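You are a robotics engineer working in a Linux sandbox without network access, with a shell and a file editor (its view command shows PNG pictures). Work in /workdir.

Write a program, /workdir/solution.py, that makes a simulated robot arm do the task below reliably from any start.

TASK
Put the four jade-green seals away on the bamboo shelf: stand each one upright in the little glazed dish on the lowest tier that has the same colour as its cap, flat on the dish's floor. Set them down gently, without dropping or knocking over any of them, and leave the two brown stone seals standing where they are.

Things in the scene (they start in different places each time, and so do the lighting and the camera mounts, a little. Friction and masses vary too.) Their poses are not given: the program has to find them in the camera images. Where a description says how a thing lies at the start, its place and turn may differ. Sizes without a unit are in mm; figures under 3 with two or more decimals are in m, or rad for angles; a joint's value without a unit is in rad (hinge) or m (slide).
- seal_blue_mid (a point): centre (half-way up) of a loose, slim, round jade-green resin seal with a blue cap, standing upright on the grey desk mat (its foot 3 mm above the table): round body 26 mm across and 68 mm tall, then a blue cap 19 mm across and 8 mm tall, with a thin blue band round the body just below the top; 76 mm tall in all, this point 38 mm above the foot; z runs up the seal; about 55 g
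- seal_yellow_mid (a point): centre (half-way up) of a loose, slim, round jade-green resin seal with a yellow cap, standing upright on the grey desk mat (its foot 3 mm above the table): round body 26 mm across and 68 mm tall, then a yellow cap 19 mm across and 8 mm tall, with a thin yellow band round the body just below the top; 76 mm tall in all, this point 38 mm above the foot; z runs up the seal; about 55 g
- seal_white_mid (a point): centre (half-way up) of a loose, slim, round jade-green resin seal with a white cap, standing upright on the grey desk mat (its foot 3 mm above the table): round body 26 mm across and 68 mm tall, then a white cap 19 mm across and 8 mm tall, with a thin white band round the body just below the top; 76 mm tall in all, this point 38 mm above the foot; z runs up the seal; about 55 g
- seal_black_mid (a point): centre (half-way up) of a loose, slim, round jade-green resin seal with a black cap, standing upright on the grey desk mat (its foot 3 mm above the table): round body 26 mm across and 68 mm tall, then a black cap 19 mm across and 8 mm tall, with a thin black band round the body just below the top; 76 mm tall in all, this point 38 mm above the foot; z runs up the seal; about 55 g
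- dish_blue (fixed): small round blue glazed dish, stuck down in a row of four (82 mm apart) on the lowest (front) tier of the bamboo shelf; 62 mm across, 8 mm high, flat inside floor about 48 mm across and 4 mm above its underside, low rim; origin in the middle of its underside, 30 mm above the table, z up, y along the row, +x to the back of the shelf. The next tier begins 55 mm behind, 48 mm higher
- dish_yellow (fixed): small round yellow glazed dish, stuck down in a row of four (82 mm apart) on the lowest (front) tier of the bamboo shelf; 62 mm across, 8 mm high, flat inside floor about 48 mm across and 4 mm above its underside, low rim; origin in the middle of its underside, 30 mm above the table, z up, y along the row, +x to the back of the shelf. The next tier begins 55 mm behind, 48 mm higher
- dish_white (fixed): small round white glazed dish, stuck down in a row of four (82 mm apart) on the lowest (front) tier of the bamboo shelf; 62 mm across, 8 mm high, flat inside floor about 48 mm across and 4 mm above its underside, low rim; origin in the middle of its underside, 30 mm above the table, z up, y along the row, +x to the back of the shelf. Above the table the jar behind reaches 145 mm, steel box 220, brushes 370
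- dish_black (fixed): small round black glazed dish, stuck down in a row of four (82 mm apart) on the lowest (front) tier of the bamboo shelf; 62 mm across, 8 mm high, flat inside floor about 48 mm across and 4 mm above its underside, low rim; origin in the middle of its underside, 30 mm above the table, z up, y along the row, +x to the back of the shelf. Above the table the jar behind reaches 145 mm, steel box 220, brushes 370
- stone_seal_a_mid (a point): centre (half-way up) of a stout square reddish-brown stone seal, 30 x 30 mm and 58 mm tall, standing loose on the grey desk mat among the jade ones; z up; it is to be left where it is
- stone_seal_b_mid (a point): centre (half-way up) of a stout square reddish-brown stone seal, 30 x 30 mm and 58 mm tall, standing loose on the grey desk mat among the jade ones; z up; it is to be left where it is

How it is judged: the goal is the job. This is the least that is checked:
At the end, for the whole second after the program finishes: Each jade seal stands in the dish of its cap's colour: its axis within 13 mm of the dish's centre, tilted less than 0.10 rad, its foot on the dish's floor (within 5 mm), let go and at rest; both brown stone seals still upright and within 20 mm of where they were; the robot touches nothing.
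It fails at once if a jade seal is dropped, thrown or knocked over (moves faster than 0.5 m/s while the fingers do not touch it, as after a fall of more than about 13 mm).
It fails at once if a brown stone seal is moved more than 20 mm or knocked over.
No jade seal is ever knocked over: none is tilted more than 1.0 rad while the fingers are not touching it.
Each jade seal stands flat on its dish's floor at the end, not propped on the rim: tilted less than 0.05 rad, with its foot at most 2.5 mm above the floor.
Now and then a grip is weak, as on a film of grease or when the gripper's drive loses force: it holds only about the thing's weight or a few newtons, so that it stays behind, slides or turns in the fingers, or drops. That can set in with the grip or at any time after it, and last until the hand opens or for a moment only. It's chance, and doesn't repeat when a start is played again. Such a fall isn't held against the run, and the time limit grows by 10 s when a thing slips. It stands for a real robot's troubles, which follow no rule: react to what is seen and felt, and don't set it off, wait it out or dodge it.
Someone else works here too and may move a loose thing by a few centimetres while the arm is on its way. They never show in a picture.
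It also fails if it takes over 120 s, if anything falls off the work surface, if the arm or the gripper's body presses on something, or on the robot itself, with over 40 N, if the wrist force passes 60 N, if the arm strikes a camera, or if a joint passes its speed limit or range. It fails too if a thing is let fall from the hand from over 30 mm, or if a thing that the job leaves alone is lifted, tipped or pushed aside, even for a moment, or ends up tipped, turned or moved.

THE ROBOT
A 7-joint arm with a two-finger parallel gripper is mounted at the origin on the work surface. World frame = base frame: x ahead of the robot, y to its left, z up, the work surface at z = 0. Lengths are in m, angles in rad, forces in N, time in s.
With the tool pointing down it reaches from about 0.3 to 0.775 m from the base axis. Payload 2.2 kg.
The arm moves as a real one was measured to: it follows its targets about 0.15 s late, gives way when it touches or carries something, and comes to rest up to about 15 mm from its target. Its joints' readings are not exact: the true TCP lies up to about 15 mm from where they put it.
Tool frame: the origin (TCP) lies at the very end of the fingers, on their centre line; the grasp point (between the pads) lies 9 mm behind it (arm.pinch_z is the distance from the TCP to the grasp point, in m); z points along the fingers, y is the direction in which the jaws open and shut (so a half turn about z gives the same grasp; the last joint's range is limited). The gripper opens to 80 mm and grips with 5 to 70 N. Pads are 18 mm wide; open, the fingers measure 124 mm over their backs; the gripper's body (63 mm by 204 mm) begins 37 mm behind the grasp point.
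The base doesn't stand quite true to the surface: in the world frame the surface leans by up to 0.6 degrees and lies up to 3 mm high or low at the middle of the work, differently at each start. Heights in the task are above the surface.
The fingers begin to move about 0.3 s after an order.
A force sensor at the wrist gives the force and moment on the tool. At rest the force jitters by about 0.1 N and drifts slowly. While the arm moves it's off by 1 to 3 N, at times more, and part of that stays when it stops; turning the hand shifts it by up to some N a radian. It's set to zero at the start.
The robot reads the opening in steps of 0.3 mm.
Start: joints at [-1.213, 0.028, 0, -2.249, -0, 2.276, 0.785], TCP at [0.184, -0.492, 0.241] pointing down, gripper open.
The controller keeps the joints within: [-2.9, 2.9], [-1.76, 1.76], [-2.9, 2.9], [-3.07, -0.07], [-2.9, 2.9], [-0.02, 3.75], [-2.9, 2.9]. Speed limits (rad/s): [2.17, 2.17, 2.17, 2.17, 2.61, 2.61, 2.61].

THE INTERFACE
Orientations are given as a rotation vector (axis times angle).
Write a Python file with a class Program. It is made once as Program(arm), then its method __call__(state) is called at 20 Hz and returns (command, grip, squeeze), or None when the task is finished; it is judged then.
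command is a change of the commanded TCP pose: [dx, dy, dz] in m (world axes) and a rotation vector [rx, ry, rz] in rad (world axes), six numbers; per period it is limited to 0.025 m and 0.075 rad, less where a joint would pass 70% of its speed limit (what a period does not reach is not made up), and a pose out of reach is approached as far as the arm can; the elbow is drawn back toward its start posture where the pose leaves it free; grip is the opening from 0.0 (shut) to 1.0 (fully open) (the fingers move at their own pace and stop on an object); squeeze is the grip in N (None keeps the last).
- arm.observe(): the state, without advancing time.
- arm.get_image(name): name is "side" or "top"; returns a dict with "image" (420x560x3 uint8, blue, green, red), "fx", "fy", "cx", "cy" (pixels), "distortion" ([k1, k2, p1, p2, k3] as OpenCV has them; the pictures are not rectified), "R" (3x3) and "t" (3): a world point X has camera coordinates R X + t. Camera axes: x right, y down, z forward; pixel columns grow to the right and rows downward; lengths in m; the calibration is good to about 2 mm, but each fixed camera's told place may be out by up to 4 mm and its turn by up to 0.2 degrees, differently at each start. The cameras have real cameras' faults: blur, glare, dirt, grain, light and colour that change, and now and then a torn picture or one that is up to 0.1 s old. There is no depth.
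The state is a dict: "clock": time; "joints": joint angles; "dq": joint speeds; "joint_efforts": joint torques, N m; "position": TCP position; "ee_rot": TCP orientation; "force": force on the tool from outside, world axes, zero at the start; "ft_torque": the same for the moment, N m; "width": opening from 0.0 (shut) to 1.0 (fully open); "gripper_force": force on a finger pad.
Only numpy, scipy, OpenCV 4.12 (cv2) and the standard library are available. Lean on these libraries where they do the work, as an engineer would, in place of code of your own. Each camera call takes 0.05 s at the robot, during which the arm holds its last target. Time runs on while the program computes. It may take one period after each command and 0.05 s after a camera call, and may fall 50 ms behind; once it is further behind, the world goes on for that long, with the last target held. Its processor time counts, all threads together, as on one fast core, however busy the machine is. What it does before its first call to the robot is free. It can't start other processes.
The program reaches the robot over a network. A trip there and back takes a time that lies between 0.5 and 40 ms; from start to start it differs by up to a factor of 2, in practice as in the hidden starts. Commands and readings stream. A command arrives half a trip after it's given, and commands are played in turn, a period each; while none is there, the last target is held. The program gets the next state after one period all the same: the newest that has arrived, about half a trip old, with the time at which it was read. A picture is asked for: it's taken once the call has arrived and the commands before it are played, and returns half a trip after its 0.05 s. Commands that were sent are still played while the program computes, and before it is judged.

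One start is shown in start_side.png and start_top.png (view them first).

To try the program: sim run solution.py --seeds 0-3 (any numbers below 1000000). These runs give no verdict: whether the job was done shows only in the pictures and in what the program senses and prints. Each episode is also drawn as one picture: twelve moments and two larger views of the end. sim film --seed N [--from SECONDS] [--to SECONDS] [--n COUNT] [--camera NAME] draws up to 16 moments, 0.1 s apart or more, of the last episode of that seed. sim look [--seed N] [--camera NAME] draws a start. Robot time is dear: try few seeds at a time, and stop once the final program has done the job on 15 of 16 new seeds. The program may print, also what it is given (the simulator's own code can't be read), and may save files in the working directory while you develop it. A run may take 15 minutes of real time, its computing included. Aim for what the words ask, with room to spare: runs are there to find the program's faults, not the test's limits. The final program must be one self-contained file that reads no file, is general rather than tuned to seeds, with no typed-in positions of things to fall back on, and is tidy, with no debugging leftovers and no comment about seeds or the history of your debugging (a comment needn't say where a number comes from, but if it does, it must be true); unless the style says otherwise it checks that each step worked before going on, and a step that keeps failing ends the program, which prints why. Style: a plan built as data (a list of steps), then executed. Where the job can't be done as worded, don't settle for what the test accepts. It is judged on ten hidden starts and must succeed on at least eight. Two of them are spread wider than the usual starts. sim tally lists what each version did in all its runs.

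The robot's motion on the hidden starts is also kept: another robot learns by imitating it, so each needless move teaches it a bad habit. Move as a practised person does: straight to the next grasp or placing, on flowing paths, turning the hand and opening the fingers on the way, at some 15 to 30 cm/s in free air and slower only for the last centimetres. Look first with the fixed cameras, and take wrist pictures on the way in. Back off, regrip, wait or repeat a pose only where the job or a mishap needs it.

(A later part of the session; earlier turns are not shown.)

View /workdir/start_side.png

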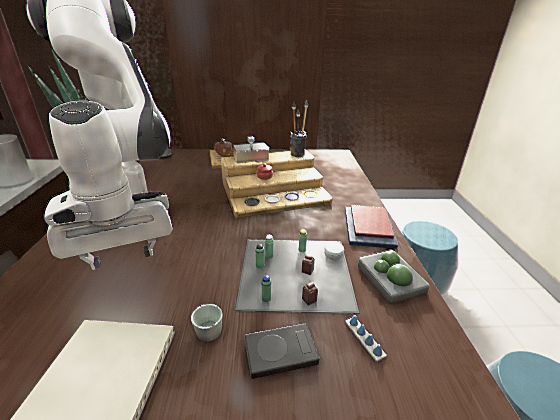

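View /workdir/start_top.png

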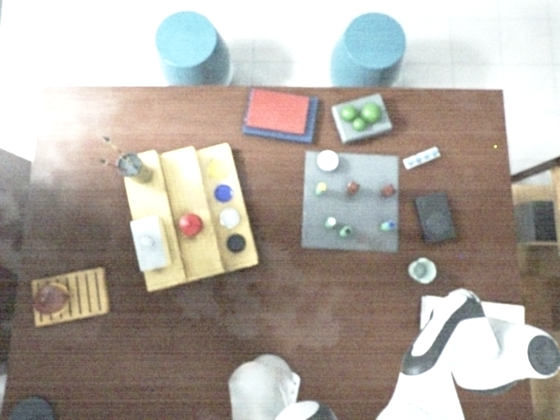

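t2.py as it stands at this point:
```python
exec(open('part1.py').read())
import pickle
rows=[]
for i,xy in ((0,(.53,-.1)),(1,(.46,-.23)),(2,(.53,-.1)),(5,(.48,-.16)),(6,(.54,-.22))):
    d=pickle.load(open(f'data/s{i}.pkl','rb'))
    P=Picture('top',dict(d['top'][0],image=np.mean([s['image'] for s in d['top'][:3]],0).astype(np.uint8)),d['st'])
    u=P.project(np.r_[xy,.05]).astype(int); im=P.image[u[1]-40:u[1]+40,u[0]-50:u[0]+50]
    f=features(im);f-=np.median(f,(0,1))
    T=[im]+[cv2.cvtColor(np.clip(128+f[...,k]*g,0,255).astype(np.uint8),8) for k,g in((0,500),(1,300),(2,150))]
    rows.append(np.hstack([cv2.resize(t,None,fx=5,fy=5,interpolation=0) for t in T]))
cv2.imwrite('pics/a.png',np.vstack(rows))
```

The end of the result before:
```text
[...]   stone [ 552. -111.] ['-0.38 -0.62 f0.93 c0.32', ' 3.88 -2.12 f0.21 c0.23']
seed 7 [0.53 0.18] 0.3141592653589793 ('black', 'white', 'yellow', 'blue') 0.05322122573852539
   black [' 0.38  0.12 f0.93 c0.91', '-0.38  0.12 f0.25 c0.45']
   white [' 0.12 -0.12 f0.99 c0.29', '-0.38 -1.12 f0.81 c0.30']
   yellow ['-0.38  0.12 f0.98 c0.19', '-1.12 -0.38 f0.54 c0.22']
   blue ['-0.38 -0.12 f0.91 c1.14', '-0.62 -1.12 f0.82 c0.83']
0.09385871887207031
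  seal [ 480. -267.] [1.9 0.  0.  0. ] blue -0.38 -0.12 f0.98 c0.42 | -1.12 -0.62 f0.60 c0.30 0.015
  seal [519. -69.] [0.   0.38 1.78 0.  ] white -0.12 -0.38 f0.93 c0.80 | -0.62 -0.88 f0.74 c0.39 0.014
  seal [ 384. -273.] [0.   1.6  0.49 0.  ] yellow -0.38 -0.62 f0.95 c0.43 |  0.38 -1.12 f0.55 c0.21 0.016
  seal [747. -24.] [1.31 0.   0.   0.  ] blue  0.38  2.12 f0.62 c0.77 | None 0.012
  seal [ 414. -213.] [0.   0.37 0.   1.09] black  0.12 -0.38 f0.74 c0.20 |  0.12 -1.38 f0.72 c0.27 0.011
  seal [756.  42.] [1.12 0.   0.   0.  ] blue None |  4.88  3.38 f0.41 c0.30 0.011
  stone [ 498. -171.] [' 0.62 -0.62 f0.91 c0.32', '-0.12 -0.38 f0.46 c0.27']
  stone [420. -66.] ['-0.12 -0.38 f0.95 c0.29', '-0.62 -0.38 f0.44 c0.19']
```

```bash
cd /workdir; cat > t2.py <<'E'
exec(open('part1.py').read())
import pickle
rows=[]
for i,xy in ((0,(.53,-.1)),(1,(.46,-.23)),(3,(.47,-.1)),(4,(.42,-.24)),(6,(.54,-.22))):
    d=pickle.load(open(f'data/s{i}.pkl','rb'))
    P=Picture('side',dict(d['side'][0],image=np.mean([s['image'] for s in d['side'][:3]],0).astype(np.uint8)),d['st'])
    u=P.project(np.r_[xy,.05]).astype(int); im=P.image[u[1]-36:u[1]+36,u[0]-45:u[0]+45]
    f=features(im);f-=np.median(f,(0,1))
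    T=[im]+[cv2.cvtColor(np.clip(128+x*g,0,255).astype(np.uint8),8) for x,g in((f[...,0],300),(f[...,1],300),(f[...,2],100))]
    rows.append(np.hstack([cv2.resize(t,None,fx=5,fy=5,interpolation=0) for t in T]))
cv2.imwrite('pics/a.png',np.vstack(rows))
E
python3 t2.py
```

View /workdir/pics/a.png

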